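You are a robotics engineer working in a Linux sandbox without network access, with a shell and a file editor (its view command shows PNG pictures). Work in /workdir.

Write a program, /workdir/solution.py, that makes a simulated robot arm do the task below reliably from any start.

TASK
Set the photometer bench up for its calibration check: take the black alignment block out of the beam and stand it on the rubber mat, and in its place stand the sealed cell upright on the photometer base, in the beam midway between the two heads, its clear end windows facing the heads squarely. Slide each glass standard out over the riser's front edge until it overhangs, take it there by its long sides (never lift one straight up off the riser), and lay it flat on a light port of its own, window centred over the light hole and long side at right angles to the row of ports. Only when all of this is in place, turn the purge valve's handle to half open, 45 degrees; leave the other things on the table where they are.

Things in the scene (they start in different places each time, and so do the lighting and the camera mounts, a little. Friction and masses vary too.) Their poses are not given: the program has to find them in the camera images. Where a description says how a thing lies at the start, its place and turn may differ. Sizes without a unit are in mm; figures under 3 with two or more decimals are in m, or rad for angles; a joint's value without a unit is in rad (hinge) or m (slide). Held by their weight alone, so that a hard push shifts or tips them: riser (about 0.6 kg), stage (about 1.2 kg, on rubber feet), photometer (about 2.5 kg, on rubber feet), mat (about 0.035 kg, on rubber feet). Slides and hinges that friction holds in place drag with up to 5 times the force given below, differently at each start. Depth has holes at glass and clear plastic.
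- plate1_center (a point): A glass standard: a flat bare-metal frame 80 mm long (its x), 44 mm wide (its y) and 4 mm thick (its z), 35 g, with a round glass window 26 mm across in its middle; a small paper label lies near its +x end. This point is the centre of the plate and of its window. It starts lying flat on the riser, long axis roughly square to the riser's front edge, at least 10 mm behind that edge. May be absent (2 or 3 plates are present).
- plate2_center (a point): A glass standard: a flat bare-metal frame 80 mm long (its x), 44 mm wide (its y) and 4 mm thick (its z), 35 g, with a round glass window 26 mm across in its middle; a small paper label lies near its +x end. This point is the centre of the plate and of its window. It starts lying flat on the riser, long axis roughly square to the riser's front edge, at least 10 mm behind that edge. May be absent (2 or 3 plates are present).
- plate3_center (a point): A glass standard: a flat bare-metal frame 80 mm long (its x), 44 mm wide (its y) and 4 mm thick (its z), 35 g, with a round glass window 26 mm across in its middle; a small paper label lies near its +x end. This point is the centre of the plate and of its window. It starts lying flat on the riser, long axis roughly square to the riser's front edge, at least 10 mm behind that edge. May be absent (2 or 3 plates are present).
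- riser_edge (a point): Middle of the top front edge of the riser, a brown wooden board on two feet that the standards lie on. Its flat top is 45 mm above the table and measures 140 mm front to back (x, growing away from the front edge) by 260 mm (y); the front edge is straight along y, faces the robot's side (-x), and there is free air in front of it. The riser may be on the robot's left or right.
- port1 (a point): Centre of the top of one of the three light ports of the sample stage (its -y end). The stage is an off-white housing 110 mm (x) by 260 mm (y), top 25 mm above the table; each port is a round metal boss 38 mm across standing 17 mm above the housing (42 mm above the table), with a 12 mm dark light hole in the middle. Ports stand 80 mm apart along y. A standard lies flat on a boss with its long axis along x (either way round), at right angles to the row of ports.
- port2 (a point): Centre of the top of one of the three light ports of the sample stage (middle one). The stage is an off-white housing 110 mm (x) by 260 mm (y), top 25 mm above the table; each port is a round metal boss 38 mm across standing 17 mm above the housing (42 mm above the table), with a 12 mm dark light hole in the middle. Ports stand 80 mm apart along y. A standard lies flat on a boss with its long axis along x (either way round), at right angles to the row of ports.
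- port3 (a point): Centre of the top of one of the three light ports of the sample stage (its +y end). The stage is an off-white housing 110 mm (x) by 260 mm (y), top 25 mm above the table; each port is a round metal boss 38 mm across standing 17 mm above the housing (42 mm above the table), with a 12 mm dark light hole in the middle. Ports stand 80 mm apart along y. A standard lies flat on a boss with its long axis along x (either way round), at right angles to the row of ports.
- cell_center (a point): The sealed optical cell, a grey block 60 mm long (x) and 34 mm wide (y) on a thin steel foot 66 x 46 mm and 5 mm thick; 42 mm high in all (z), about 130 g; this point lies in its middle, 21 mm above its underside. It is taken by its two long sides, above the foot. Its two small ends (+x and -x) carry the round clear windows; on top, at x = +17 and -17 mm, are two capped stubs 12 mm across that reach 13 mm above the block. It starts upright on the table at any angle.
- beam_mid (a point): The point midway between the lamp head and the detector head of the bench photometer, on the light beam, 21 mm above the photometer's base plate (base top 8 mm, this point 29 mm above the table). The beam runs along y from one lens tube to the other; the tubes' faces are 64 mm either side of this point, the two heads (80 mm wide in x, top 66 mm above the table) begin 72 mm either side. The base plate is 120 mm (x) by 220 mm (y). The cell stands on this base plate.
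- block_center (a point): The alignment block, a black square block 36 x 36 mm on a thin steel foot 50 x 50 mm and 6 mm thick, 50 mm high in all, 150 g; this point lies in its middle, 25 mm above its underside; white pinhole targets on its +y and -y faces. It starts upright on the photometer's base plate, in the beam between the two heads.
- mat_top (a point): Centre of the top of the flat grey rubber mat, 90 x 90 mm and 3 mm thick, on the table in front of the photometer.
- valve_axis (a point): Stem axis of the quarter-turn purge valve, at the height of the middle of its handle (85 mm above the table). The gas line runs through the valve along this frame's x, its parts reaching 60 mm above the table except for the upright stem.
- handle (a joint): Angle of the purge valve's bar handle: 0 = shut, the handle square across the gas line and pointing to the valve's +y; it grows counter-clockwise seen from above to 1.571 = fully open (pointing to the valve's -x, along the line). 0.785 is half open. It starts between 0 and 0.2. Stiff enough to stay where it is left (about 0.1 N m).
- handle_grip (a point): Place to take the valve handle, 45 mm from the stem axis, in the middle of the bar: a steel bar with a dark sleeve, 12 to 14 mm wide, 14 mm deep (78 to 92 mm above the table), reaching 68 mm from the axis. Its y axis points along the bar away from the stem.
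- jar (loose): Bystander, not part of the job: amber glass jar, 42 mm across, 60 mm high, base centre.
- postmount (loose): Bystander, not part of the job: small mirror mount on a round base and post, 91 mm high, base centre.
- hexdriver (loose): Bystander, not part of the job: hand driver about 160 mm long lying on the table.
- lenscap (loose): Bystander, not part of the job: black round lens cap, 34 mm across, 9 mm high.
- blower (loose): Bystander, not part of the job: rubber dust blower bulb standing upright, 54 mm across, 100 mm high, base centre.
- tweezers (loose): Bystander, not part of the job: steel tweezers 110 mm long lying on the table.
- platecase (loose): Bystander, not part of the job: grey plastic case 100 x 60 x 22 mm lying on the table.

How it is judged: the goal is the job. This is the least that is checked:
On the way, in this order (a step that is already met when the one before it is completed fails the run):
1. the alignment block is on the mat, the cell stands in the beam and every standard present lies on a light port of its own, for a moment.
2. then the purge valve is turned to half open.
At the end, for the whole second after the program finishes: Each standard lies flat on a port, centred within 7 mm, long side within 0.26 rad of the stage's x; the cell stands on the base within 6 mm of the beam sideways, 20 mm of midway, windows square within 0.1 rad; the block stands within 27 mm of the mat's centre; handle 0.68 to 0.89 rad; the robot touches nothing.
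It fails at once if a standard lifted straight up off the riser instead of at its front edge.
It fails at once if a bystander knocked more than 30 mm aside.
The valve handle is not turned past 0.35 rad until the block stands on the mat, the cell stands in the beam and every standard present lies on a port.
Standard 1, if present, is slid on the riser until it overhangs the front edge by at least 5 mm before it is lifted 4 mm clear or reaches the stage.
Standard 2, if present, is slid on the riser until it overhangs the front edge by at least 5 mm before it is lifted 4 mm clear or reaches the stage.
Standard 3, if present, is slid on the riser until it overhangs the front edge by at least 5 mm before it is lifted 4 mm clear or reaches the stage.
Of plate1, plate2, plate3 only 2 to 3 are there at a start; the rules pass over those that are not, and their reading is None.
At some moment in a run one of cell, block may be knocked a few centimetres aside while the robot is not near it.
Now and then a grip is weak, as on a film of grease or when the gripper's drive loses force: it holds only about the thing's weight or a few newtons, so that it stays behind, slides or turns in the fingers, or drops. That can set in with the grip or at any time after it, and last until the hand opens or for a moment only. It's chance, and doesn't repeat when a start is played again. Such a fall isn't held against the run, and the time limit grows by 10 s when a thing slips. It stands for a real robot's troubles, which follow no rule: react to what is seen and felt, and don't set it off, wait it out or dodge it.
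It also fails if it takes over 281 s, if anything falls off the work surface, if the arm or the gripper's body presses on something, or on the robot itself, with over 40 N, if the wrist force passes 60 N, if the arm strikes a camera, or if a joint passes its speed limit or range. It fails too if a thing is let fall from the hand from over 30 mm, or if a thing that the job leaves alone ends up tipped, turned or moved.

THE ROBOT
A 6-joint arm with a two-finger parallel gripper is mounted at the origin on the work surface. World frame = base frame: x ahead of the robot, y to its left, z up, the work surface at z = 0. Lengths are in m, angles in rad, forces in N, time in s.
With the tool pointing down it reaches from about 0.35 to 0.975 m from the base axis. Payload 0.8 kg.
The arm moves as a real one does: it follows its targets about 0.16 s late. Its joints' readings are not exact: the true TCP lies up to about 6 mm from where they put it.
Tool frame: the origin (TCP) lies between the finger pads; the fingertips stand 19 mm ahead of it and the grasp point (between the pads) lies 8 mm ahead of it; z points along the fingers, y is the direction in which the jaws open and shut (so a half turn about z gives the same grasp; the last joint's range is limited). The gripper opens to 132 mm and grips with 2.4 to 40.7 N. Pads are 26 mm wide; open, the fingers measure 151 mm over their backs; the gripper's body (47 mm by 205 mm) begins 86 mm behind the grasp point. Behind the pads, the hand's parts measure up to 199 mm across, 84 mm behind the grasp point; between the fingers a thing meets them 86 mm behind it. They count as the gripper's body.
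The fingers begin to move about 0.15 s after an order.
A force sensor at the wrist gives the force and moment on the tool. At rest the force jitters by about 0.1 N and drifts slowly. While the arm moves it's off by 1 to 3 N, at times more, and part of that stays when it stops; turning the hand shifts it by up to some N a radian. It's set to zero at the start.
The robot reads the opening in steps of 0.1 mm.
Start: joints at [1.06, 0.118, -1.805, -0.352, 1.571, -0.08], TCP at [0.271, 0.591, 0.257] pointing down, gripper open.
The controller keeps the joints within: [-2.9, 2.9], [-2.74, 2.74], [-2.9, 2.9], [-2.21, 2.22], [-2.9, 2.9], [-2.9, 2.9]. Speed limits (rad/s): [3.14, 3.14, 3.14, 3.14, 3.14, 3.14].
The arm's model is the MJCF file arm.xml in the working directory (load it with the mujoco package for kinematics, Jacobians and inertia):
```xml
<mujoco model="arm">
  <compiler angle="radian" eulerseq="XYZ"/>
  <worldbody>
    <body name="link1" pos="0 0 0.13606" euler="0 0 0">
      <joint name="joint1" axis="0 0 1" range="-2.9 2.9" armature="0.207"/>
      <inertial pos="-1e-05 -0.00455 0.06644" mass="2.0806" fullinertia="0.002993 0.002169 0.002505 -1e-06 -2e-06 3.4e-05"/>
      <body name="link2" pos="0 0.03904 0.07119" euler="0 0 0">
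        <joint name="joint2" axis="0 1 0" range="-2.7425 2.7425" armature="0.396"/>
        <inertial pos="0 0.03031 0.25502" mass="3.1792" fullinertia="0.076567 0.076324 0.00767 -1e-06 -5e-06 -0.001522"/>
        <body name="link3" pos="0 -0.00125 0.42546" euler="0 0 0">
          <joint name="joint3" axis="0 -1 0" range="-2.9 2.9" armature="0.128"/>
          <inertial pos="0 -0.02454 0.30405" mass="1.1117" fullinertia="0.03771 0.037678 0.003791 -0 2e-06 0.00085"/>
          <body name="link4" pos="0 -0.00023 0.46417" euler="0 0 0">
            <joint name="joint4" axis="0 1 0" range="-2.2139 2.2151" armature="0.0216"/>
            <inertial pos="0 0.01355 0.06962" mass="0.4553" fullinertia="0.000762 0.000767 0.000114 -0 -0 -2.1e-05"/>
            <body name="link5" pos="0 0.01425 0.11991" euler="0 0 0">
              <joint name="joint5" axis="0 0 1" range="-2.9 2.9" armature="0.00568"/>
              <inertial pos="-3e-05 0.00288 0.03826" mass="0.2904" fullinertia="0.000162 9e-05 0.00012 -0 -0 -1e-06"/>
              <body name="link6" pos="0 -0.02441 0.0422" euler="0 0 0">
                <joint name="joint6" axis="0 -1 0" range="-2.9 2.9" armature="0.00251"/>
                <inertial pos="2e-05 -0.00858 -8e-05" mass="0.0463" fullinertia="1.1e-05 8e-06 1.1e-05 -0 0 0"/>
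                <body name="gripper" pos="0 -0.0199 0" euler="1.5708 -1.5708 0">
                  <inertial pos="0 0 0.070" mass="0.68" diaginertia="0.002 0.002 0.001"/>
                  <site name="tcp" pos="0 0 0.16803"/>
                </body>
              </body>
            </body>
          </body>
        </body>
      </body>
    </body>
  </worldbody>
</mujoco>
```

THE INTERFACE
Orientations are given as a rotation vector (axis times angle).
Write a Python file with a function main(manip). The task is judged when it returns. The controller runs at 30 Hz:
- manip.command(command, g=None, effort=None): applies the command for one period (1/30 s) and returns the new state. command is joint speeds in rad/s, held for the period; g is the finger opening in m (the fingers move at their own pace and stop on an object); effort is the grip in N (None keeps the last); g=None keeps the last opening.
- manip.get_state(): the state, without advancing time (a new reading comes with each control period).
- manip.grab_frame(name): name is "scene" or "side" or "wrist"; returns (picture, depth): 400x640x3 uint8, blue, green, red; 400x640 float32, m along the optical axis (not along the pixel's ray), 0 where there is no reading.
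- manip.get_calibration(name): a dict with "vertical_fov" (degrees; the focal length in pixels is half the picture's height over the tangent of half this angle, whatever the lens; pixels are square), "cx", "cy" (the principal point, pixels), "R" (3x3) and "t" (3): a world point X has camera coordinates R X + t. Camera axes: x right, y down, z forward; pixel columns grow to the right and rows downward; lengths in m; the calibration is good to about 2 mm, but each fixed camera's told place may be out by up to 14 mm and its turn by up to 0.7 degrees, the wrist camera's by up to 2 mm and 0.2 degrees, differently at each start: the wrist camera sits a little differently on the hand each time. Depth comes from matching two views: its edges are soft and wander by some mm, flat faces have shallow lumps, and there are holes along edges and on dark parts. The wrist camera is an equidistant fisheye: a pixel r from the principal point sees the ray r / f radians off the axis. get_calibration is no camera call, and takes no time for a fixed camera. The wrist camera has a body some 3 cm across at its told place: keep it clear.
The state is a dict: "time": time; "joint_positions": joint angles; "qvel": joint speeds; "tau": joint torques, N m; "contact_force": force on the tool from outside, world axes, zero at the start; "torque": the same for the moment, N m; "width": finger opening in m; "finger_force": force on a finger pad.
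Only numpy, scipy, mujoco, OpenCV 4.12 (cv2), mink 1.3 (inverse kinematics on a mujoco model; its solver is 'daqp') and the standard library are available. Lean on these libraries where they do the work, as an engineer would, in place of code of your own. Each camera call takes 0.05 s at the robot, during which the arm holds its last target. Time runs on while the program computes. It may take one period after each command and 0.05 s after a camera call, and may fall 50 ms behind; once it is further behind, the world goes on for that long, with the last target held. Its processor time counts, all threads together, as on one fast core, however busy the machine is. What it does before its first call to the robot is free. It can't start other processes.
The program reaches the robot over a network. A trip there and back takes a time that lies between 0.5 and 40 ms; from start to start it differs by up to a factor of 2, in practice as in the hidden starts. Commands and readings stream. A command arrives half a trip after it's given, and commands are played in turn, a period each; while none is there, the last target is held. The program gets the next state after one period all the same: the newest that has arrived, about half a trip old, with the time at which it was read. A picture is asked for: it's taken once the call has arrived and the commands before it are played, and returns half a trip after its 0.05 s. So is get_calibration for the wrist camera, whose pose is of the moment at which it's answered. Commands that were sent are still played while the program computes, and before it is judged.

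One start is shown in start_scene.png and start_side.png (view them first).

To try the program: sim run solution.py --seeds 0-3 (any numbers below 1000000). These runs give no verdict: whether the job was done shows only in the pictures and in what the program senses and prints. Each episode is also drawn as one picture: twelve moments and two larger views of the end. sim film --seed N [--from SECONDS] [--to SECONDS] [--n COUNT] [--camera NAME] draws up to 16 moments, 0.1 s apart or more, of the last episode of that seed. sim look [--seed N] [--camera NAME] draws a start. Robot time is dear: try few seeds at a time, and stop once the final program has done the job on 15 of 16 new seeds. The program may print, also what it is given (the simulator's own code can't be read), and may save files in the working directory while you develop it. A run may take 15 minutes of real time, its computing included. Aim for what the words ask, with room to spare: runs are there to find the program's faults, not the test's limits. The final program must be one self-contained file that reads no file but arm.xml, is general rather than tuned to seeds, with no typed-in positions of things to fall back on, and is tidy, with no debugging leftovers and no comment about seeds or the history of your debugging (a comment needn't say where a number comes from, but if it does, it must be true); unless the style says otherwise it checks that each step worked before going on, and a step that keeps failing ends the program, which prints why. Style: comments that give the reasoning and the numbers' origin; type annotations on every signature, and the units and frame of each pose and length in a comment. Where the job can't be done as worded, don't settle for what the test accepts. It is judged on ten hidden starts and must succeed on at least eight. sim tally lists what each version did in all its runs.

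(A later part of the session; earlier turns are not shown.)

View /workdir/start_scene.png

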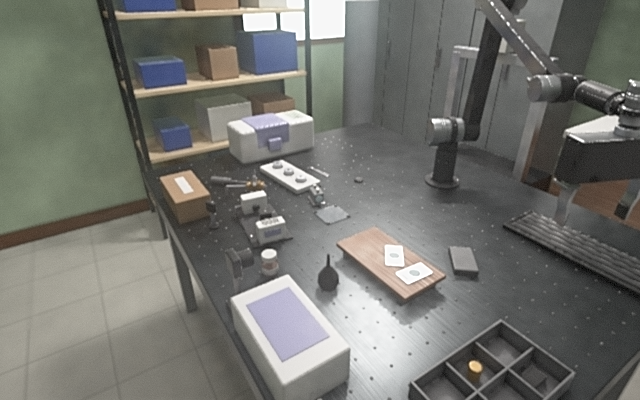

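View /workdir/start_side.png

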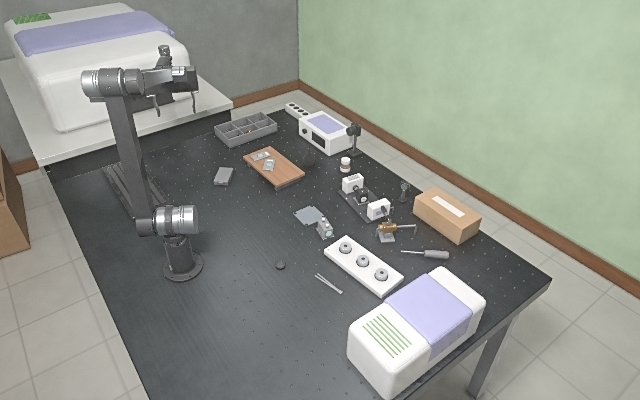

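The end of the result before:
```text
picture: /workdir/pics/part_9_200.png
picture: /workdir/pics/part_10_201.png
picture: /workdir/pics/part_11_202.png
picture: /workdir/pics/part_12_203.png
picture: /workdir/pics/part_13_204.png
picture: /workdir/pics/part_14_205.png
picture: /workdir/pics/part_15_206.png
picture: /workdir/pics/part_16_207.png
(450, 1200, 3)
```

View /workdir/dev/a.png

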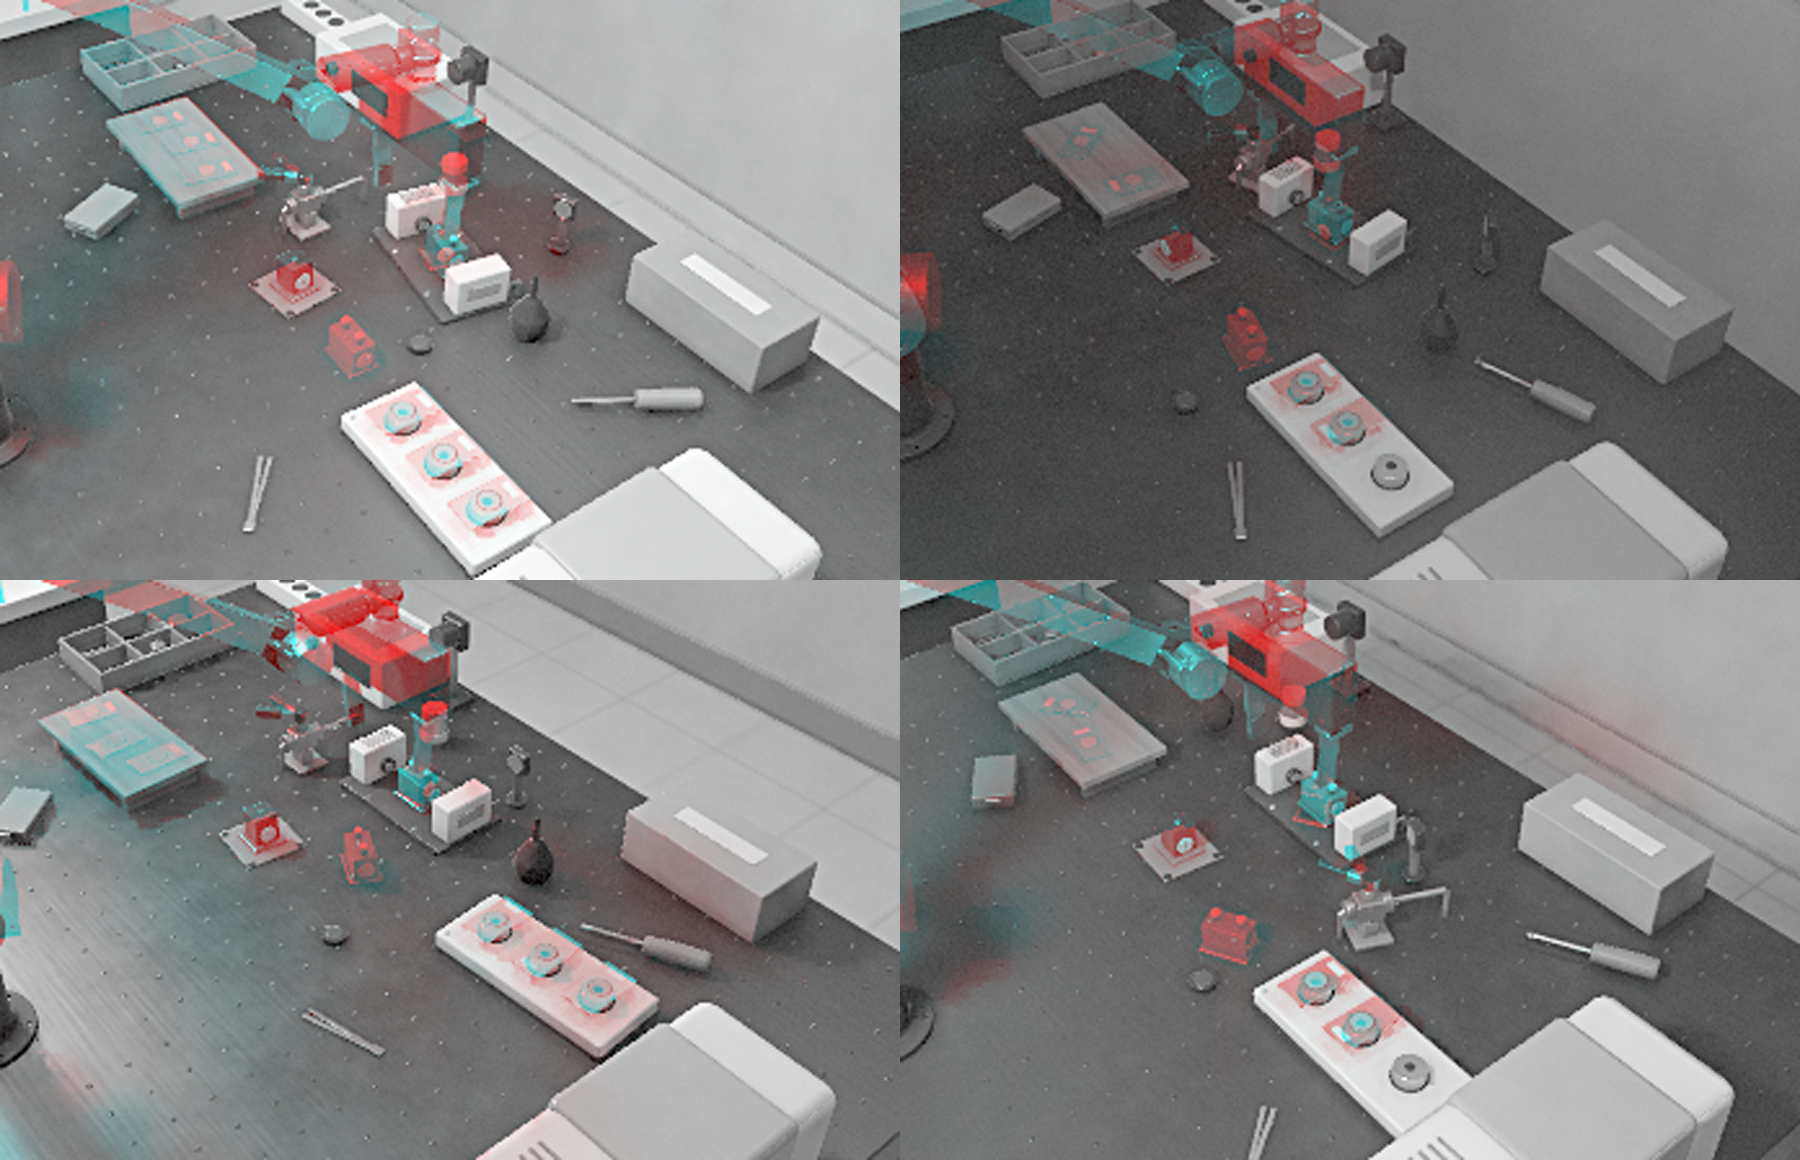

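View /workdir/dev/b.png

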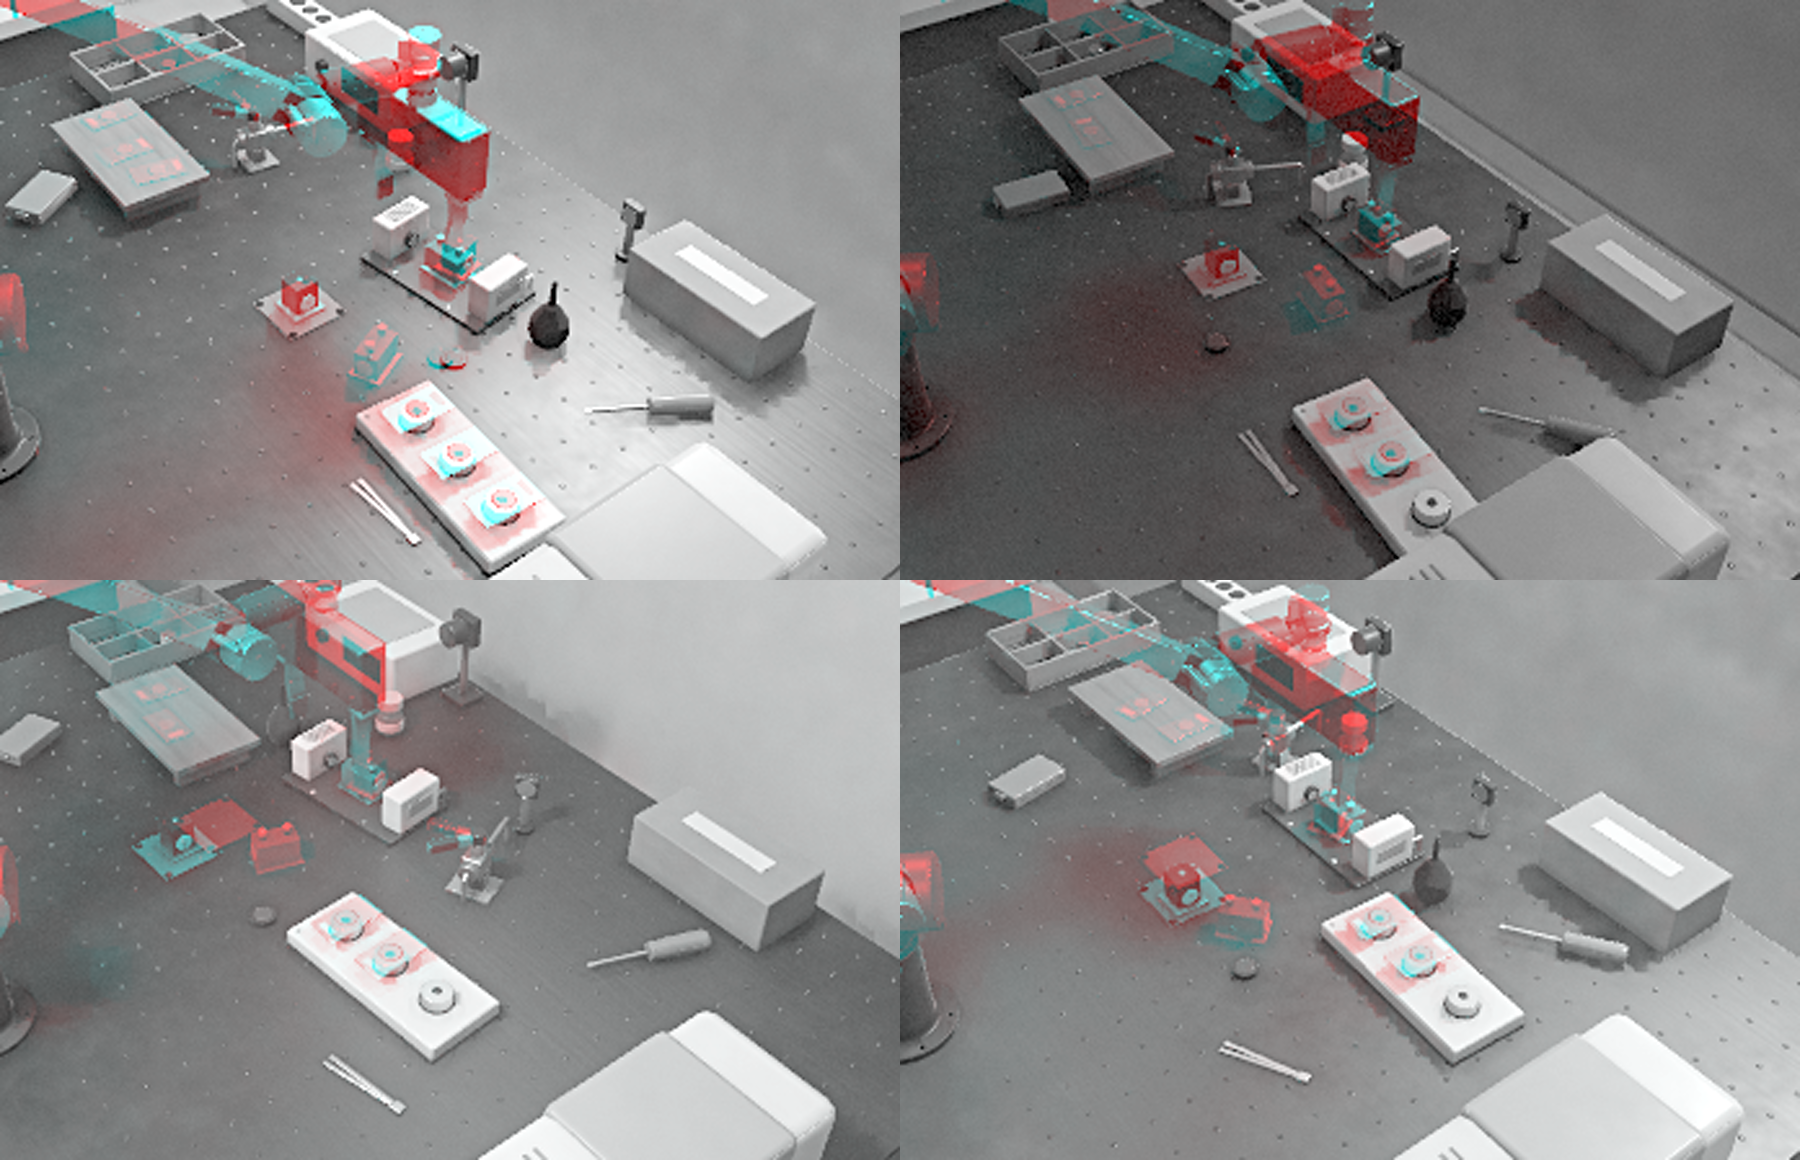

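```bash
cd /workdir; sim film --seed 204 --from 2 --to 56 --n 16 --camera side; sim film --seed 207 --from 10 --to 130 --n 16 --camera side; python3 - <<'E'
import cv2,numpy as np
for f,o in (('pics/part_17_204.png','dev/a.png'),('pics/part_18_207.png','dev/b.png')):
    im=cv2.imread(f); T=[]
    for i in range(16):
        t=im[i//4*225:i//4*225+225,i%4*300:i%4*300+300]; c=cv2.resize(t[85:175,110:220],(440,360),interpolation=cv2.INTER_CUBIC); c[:16,:90]=t[:16,:90]; T.append(c)
    cv2.imwrite(o,np.vstack([np.hstack(T[i:i+4]) for i in range(0,16,4)]))
E
```

View /workdir/dev/a.png

View /workdir/dev/b.png

```text
picture: /workdir/pics/part_17_204.png
picture: /workdir/pics/part_18_207.png
```

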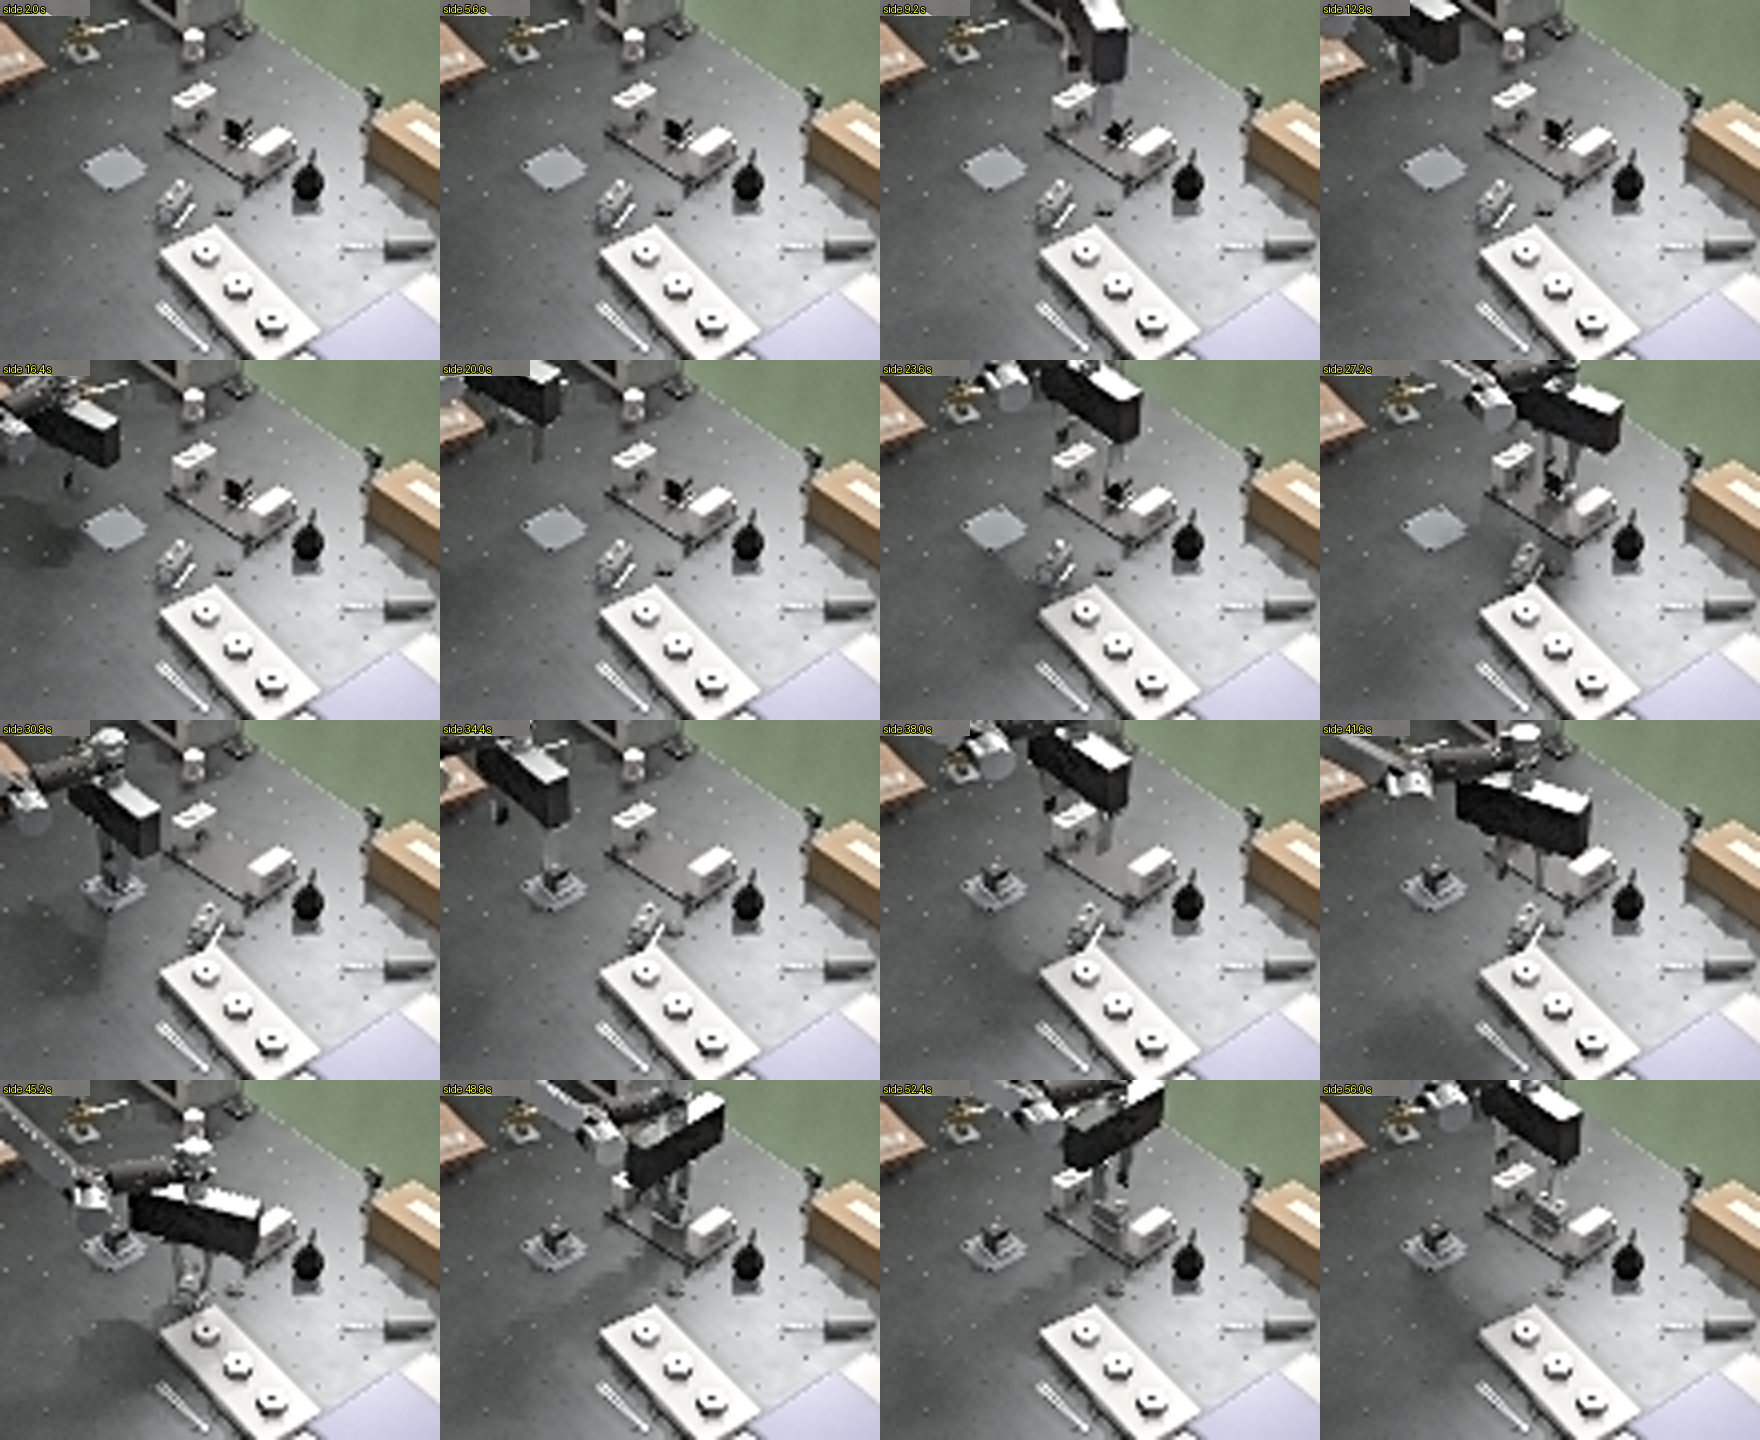

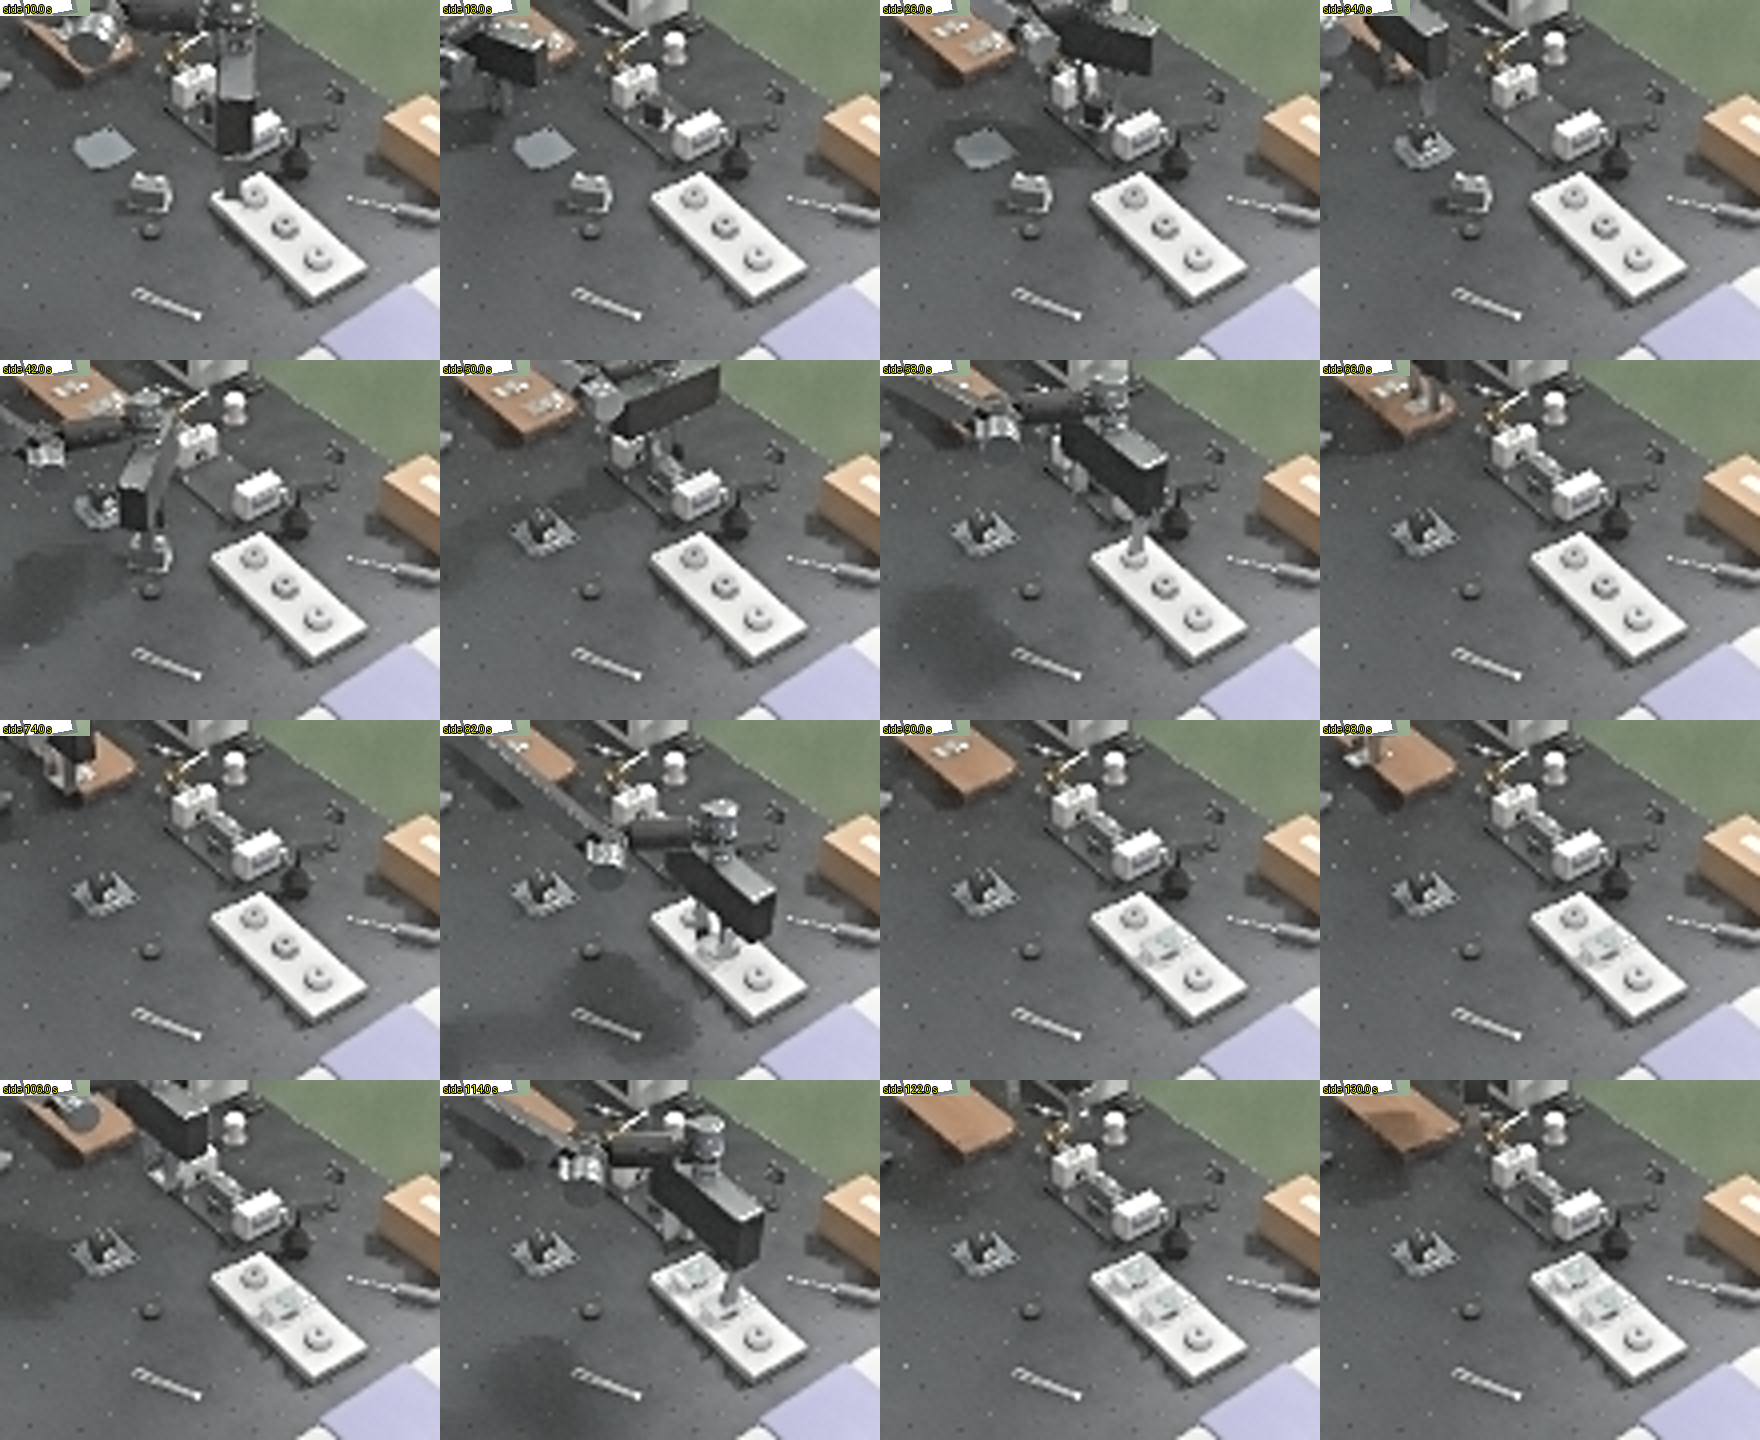

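```bash
cd /workdir; sim film --seed 207 --from 42.5 --to 50 --n 16 --camera side; python3 - <<'E'
import cv2,numpy as np
for f,o in (('pics/part_19_207.png','dev/a.png'),):
    im=cv2.imread(f); T=[]
    for i in range(16):
        t=im[i//4*225:i//4*225+225,i%4*300:i%4*300+300]; c=cv2.resize(t[85:175,110:220],(440,360),interpolation=cv2.INTER_CUBIC); c[:16,:90]=t[:16,:90]; T.append(c)
    cv2.imwrite(o,np.vstack([np.hstack(T[i:i+4]) for i in range(0,16,4)]))
E
```

View /workdir/dev/a.png

```text
picture: /workdir/pics/part_19_207.png
```

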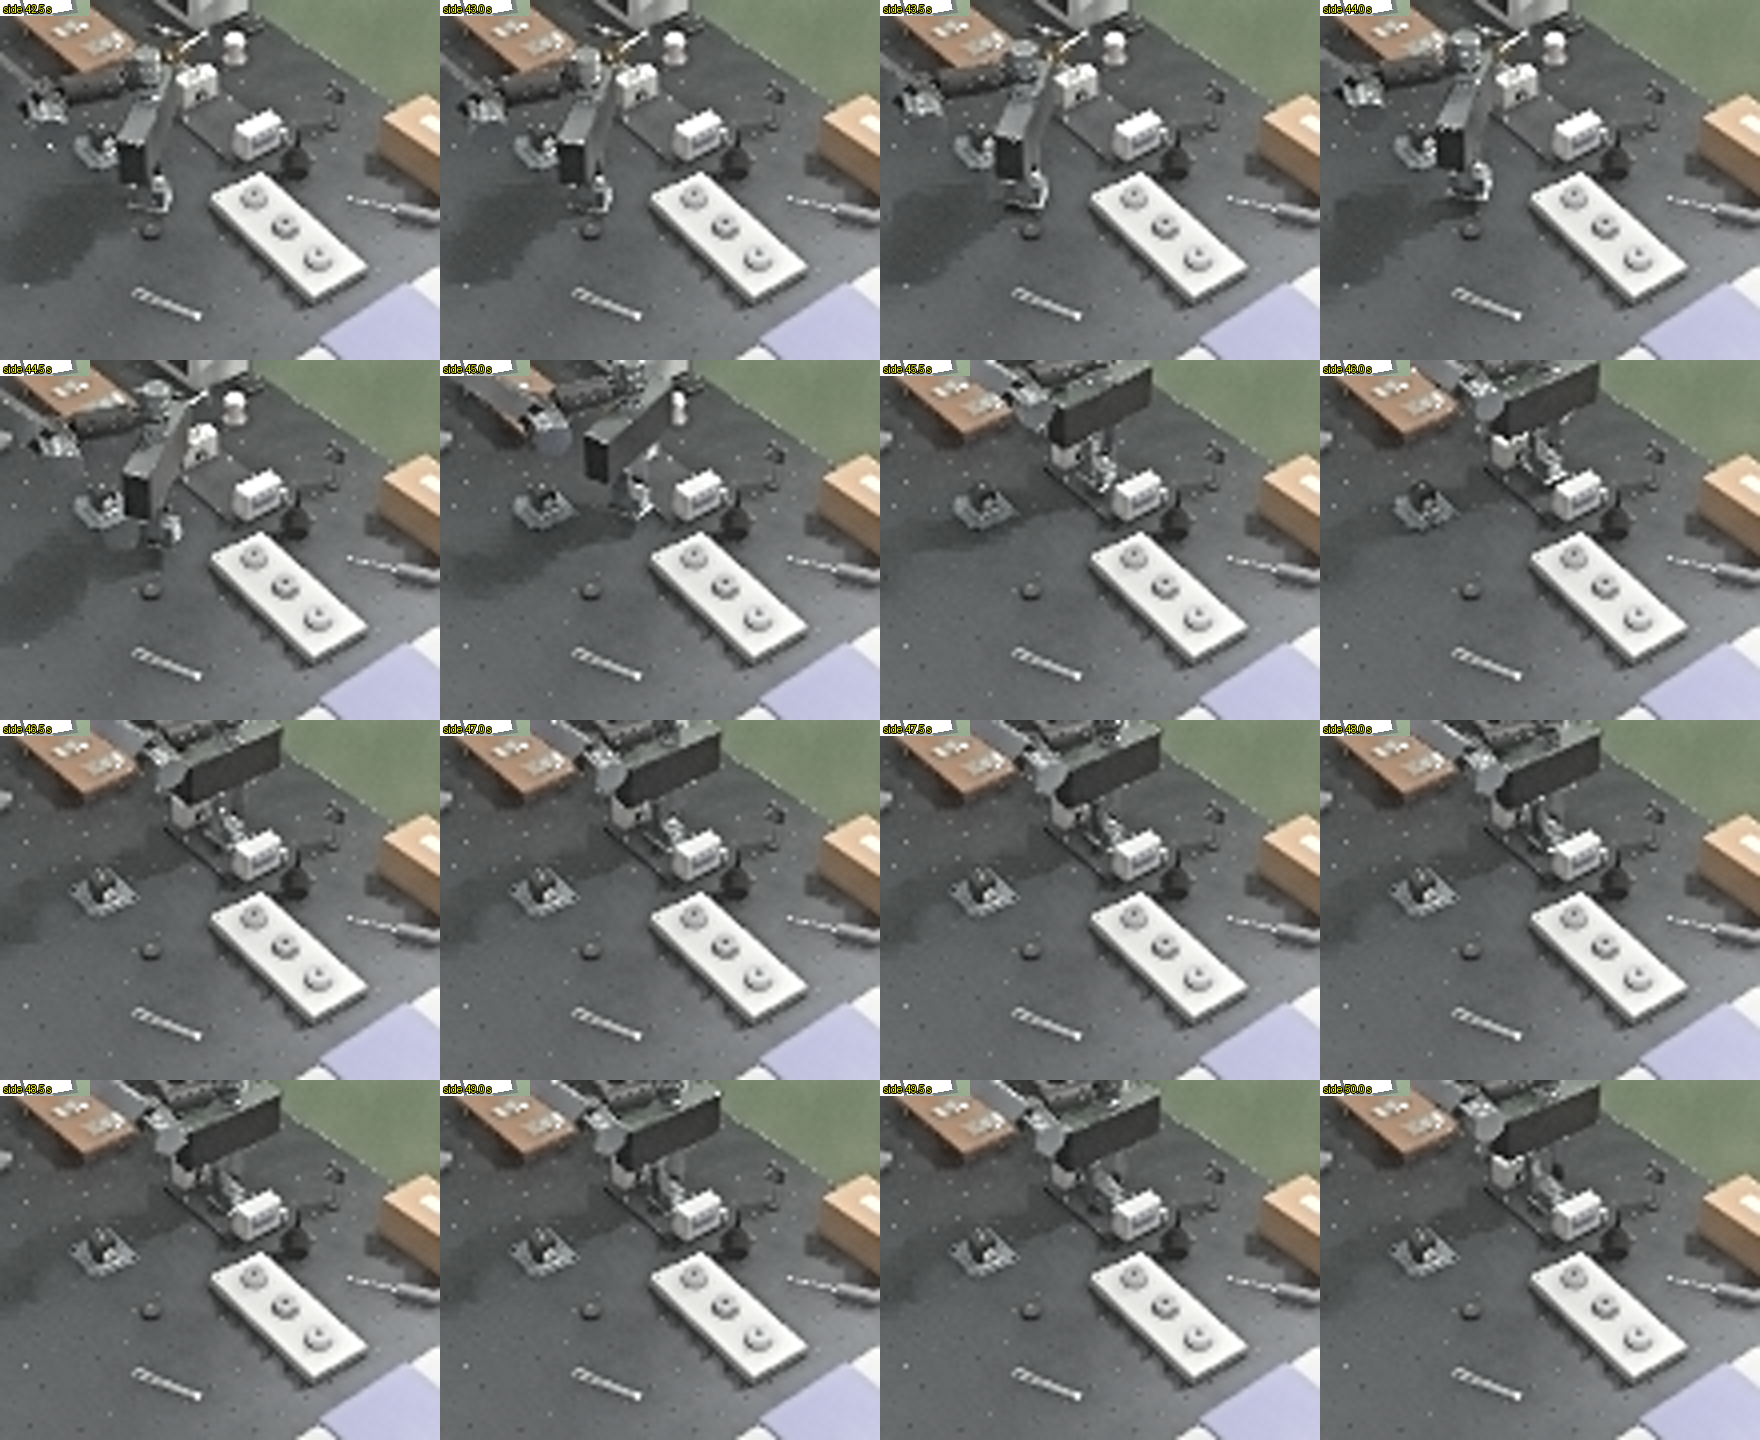

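```bash
cd /workdir; sim run solution.py --seeds 208-215 | grep -v drawn; sim tally | tail -1
```

```text
seed 208: ran (183.25 s, 1.52 s of it while the program computed)
  peaks (forces smoothed over 0.04 s; joint_speed as a share of its limit): {'wrist_N': 13.77, 'joint_speed': 0.62}
  printed:
      10.6 s  found everything, with 3 standards
      34.7 s  block on the mat, off by 0.8 mm
      45.0 s  could not stand the cell in the beam: it slipped out of the fingers
      65.6 s  cell in the beam, off by 0.9 mm across, -2.4 mm along, -0.013 rad
     101.1 s  standard 1 laid, off by 1.3 mm, 0.010 rad
     130.6 s  standard 2 laid, off by 1.7 mm, 0.033 rad
     160.1 s  standard 3 laid, off by 0.8 mm, 0.023 rad
     177.1 s  valve at 0.780 rad
     181.9 s  done
seed 209: ran (173.94 s, 1.17 s of it while the program computed)
  peaks (forces smoothed over 0.04 s; joint_speed as a share of its limit): {'wrist_N': 15.62, 'joint_speed': 0.59}
  printed:
      10.6 s  found everything, with 3 standards
      34.6 s  block on the mat, off by 1.2 mm
      53.8 s  cell in the beam, off by 1.0 mm across, -1.3 mm along, -0.025 rad
      88.9 s  standard 1 laid, off by 1.3 mm, 0.004 rad
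     118.2 s  standard 2 laid, off by 1.0 mm, 0.004 rad
     150.3 s  standard 3 laid, off by 0.5 mm, 0.003 rad
     168.3 s  valve at 0.782 rad
     172.6 s  done
seed 210: ran (161.57 s, 1.88 s of it while the program computed)
  peaks (forces smoothed over 0.04 s; joint_speed as a share of its limit): {'wrist_N': 17.13, 'joint_speed': 0.62}
  printed:
      10.6 s  found everything, with 2 standards
      35.8 s  block on the mat, off by 1.0 mm
      55.6 s  cell in the beam, off by 1.2 mm across, -0.9 mm along, 0.008 rad
      89.3 s  standard 1 laid, off by 0.9 mm, 0.010 rad
     119.5 s  standard 2 laid, off by 0.6 mm, 0.001 rad
     138.2 s  cell in the beam, off by 1.1 mm across, 0.5 mm along, 0.008 rad
     155.3 s  valve at 0.791 rad
     160.2 s  done
seed 211: ran (144.28 s, 1.23 s of it while the program computed)
  peaks (forces smoothed over 0.04 s; joint_speed as a share of its limit): {'wrist_N': 15.46, 'joint_speed': 0.57}
  printed:
      10.6 s  found everything, with 2 standards
      35.1 s  block on the mat, off by 1.2 mm
      54.5 s  cell in the beam, off by 1.4 mm across, 0.2 mm along, -0.001 rad
      87.2 s  standard 1 laid, off by 0.9 mm, 0.001 rad
     118.6 s  standard 2 laid, off by 1.2 mm, 0.016 rad
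     138.1 s  valve at 0.803 rad
     143.0 s  done
seed 212: ran (142.0 s, 1.49 s of it while the program computed)
  peaks (forces smoothed over 0.04 s; joint_speed as a share of its limit): {'wrist_N': 13.49, 'joint_speed': 0.59}
  printed:
      10.6 s  found everything, with 2 standards
      35.2 s  block on the mat, off by 0.5 mm
      52.6 s  cell in the beam, off by 1.1 mm across, -0.1 mm along, 0.013 rad
      85.6 s  standard 1 laid, off by 1.2 mm, 0.001 rad
     116.3 s  standard 2 laid, off by 0.5 mm, 0.010 rad
     135.9 s  valve at 0.797 rad
     140.7 s  done
seed 213: ran (152.53 s, 1.71 s of it while the program computed)
  peaks (forces smoothed over 0.04 s; joint_speed as a share of its limit): {'wrist_N': 14.44, 'joint_speed': 0.5}
  printed:
      10.6 s  found everything, with 2 standards
      36.5 s  block on the mat, off by 1.8 mm
      46.7 s  could not stand the cell in the beam: it slipped out of the fingers
      67.8 s  cell in the beam, off by 1.5 mm across, -1.0 mm along, -0.013 rad
     100.6 s  standard 1 laid, off by 0.4 mm, 0.013 rad
     128.7 s  standard 2 laid, off by 1.2 mm, 0.002 rad
     146.5 s  valve at 0.792 rad
     151.2 s  done
seed 214: ran (143.8 s, 1.52 s of it while the program computed)
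  peaks (forces smoothed over 0.04 s; joint_speed as a share of its limit): {'wrist_N': 14.36, 'joint_speed': 0.68}
  printed:
      10.6 s  found everything, with 2 standards
      38.4 s  block on the mat, off by 2.4 mm
      57.1 s  cell in the beam, off by 1.7 mm across, 0.9 mm along, -0.006 rad
      90.7 s  standard 1 laid, off by 1.4 mm, 0.001 rad
     121.5 s  standard 2 laid, off by 1.4 mm, 0.016 rad
     138.3 s  valve at 0.777 rad
     142.5 s  done
seed 215: ran (167.22 s, 1.52 s of it while the program computed)
  peaks (forces smoothed over 0.04 s; joint_speed as a share of its limit): {'wrist_N': 14.18, 'joint_speed': 0.71}
  printed:
      10.6 s  found everything, with 2 standards
      27.0 s  could not stand the block on the mat: it slipped out of the fingers
      43.7 s  block on the mat, off by 0.6 mm
      61.7 s  cell in the beam, off by 1.3 mm across, 0.6 mm along, -0.005 rad
      96.2 s  standard 1 laid, off by 1.3 mm, 0.005 rad
     126.5 s  standard 2 laid, off by 1.3 mm, 0.016 rad
     145.0 s  cell in the beam, off by 0.7 mm across, -0.9 mm along, -0.008 rad
     161.6 s  valve at 0.804 rad
     165.8 s  done
8 run
version 20, solution.py as it stands: 16 runs, on seeds 200-215; peak wrist force 19 N, highest fall 0 mm, largest shift of a thing to be left alone 17 mm
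```

```bash
cd /workdir; for s in 208 209 210 211 212 213 214 215; do sim film --seed $s --from 0 --to 300 --n 2 --camera side; done > dev/f.txt; python3 - <<'E'
import cv2,numpy as np
T=[]
for l in open('dev/f.txt'):
    im=cv2.imread(l.split()[-1]); h,w=im.shape[:2]; a,b=im[:,:w//2],im[:,w//2:]
    ga,gb=[cv2.cvtColor(x,6) for x in (a,b)]; o=np.dstack([gb,gb,ga]); o=(255*(o/255.)**.7).astype(np.uint8)
    T.append(cv2.resize(o[int(h*.3):int(h*.8),int(w/2*.27):int(w/2*.85)],(750,484),interpolation=cv2.INTER_CUBIC))
cv2.imwrite('dev/a.png',np.vstack([np.hstack(T[i:i+2]) for i in (0,2,4,6)]))
import ast
t=ast.parse(open('solution.py').read())
for n in ast.walk(t):
    if isinstance(n,ast.FunctionDef) and (n.returns is None or any(a.annotation is None and a.arg!='self' for a in n.args.args)): print('unannotated',n.name)
E
grep -n -i -E "seed|debug|pickle|open\(" solution.py; rm -rf dev/data __pycache__ dev/__pycache__
```

View /workdir/dev/a.png

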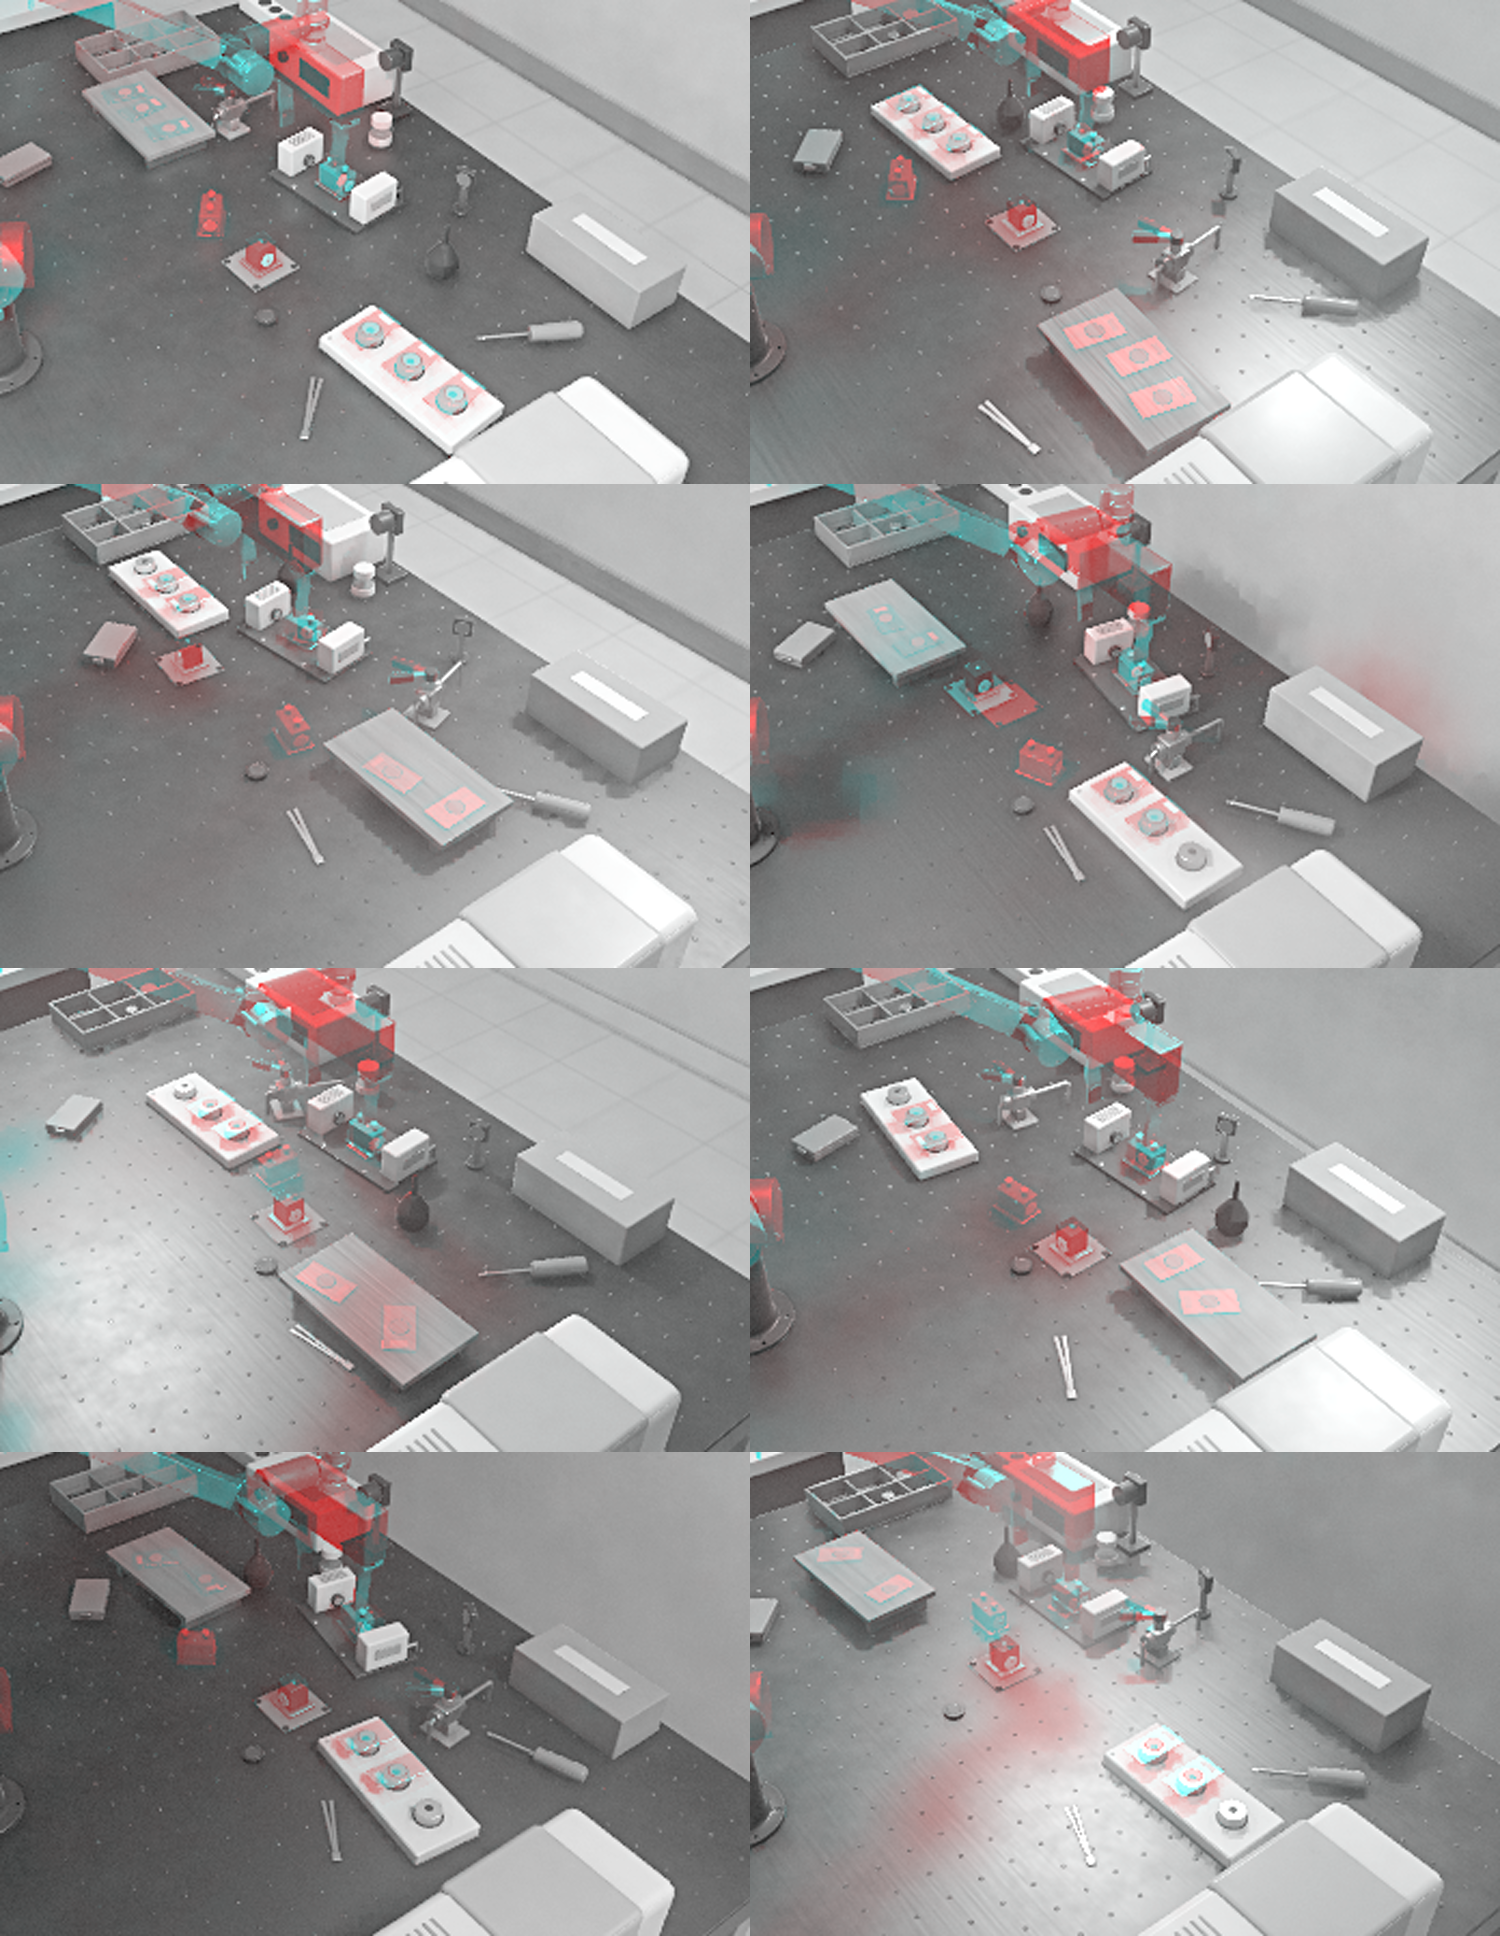

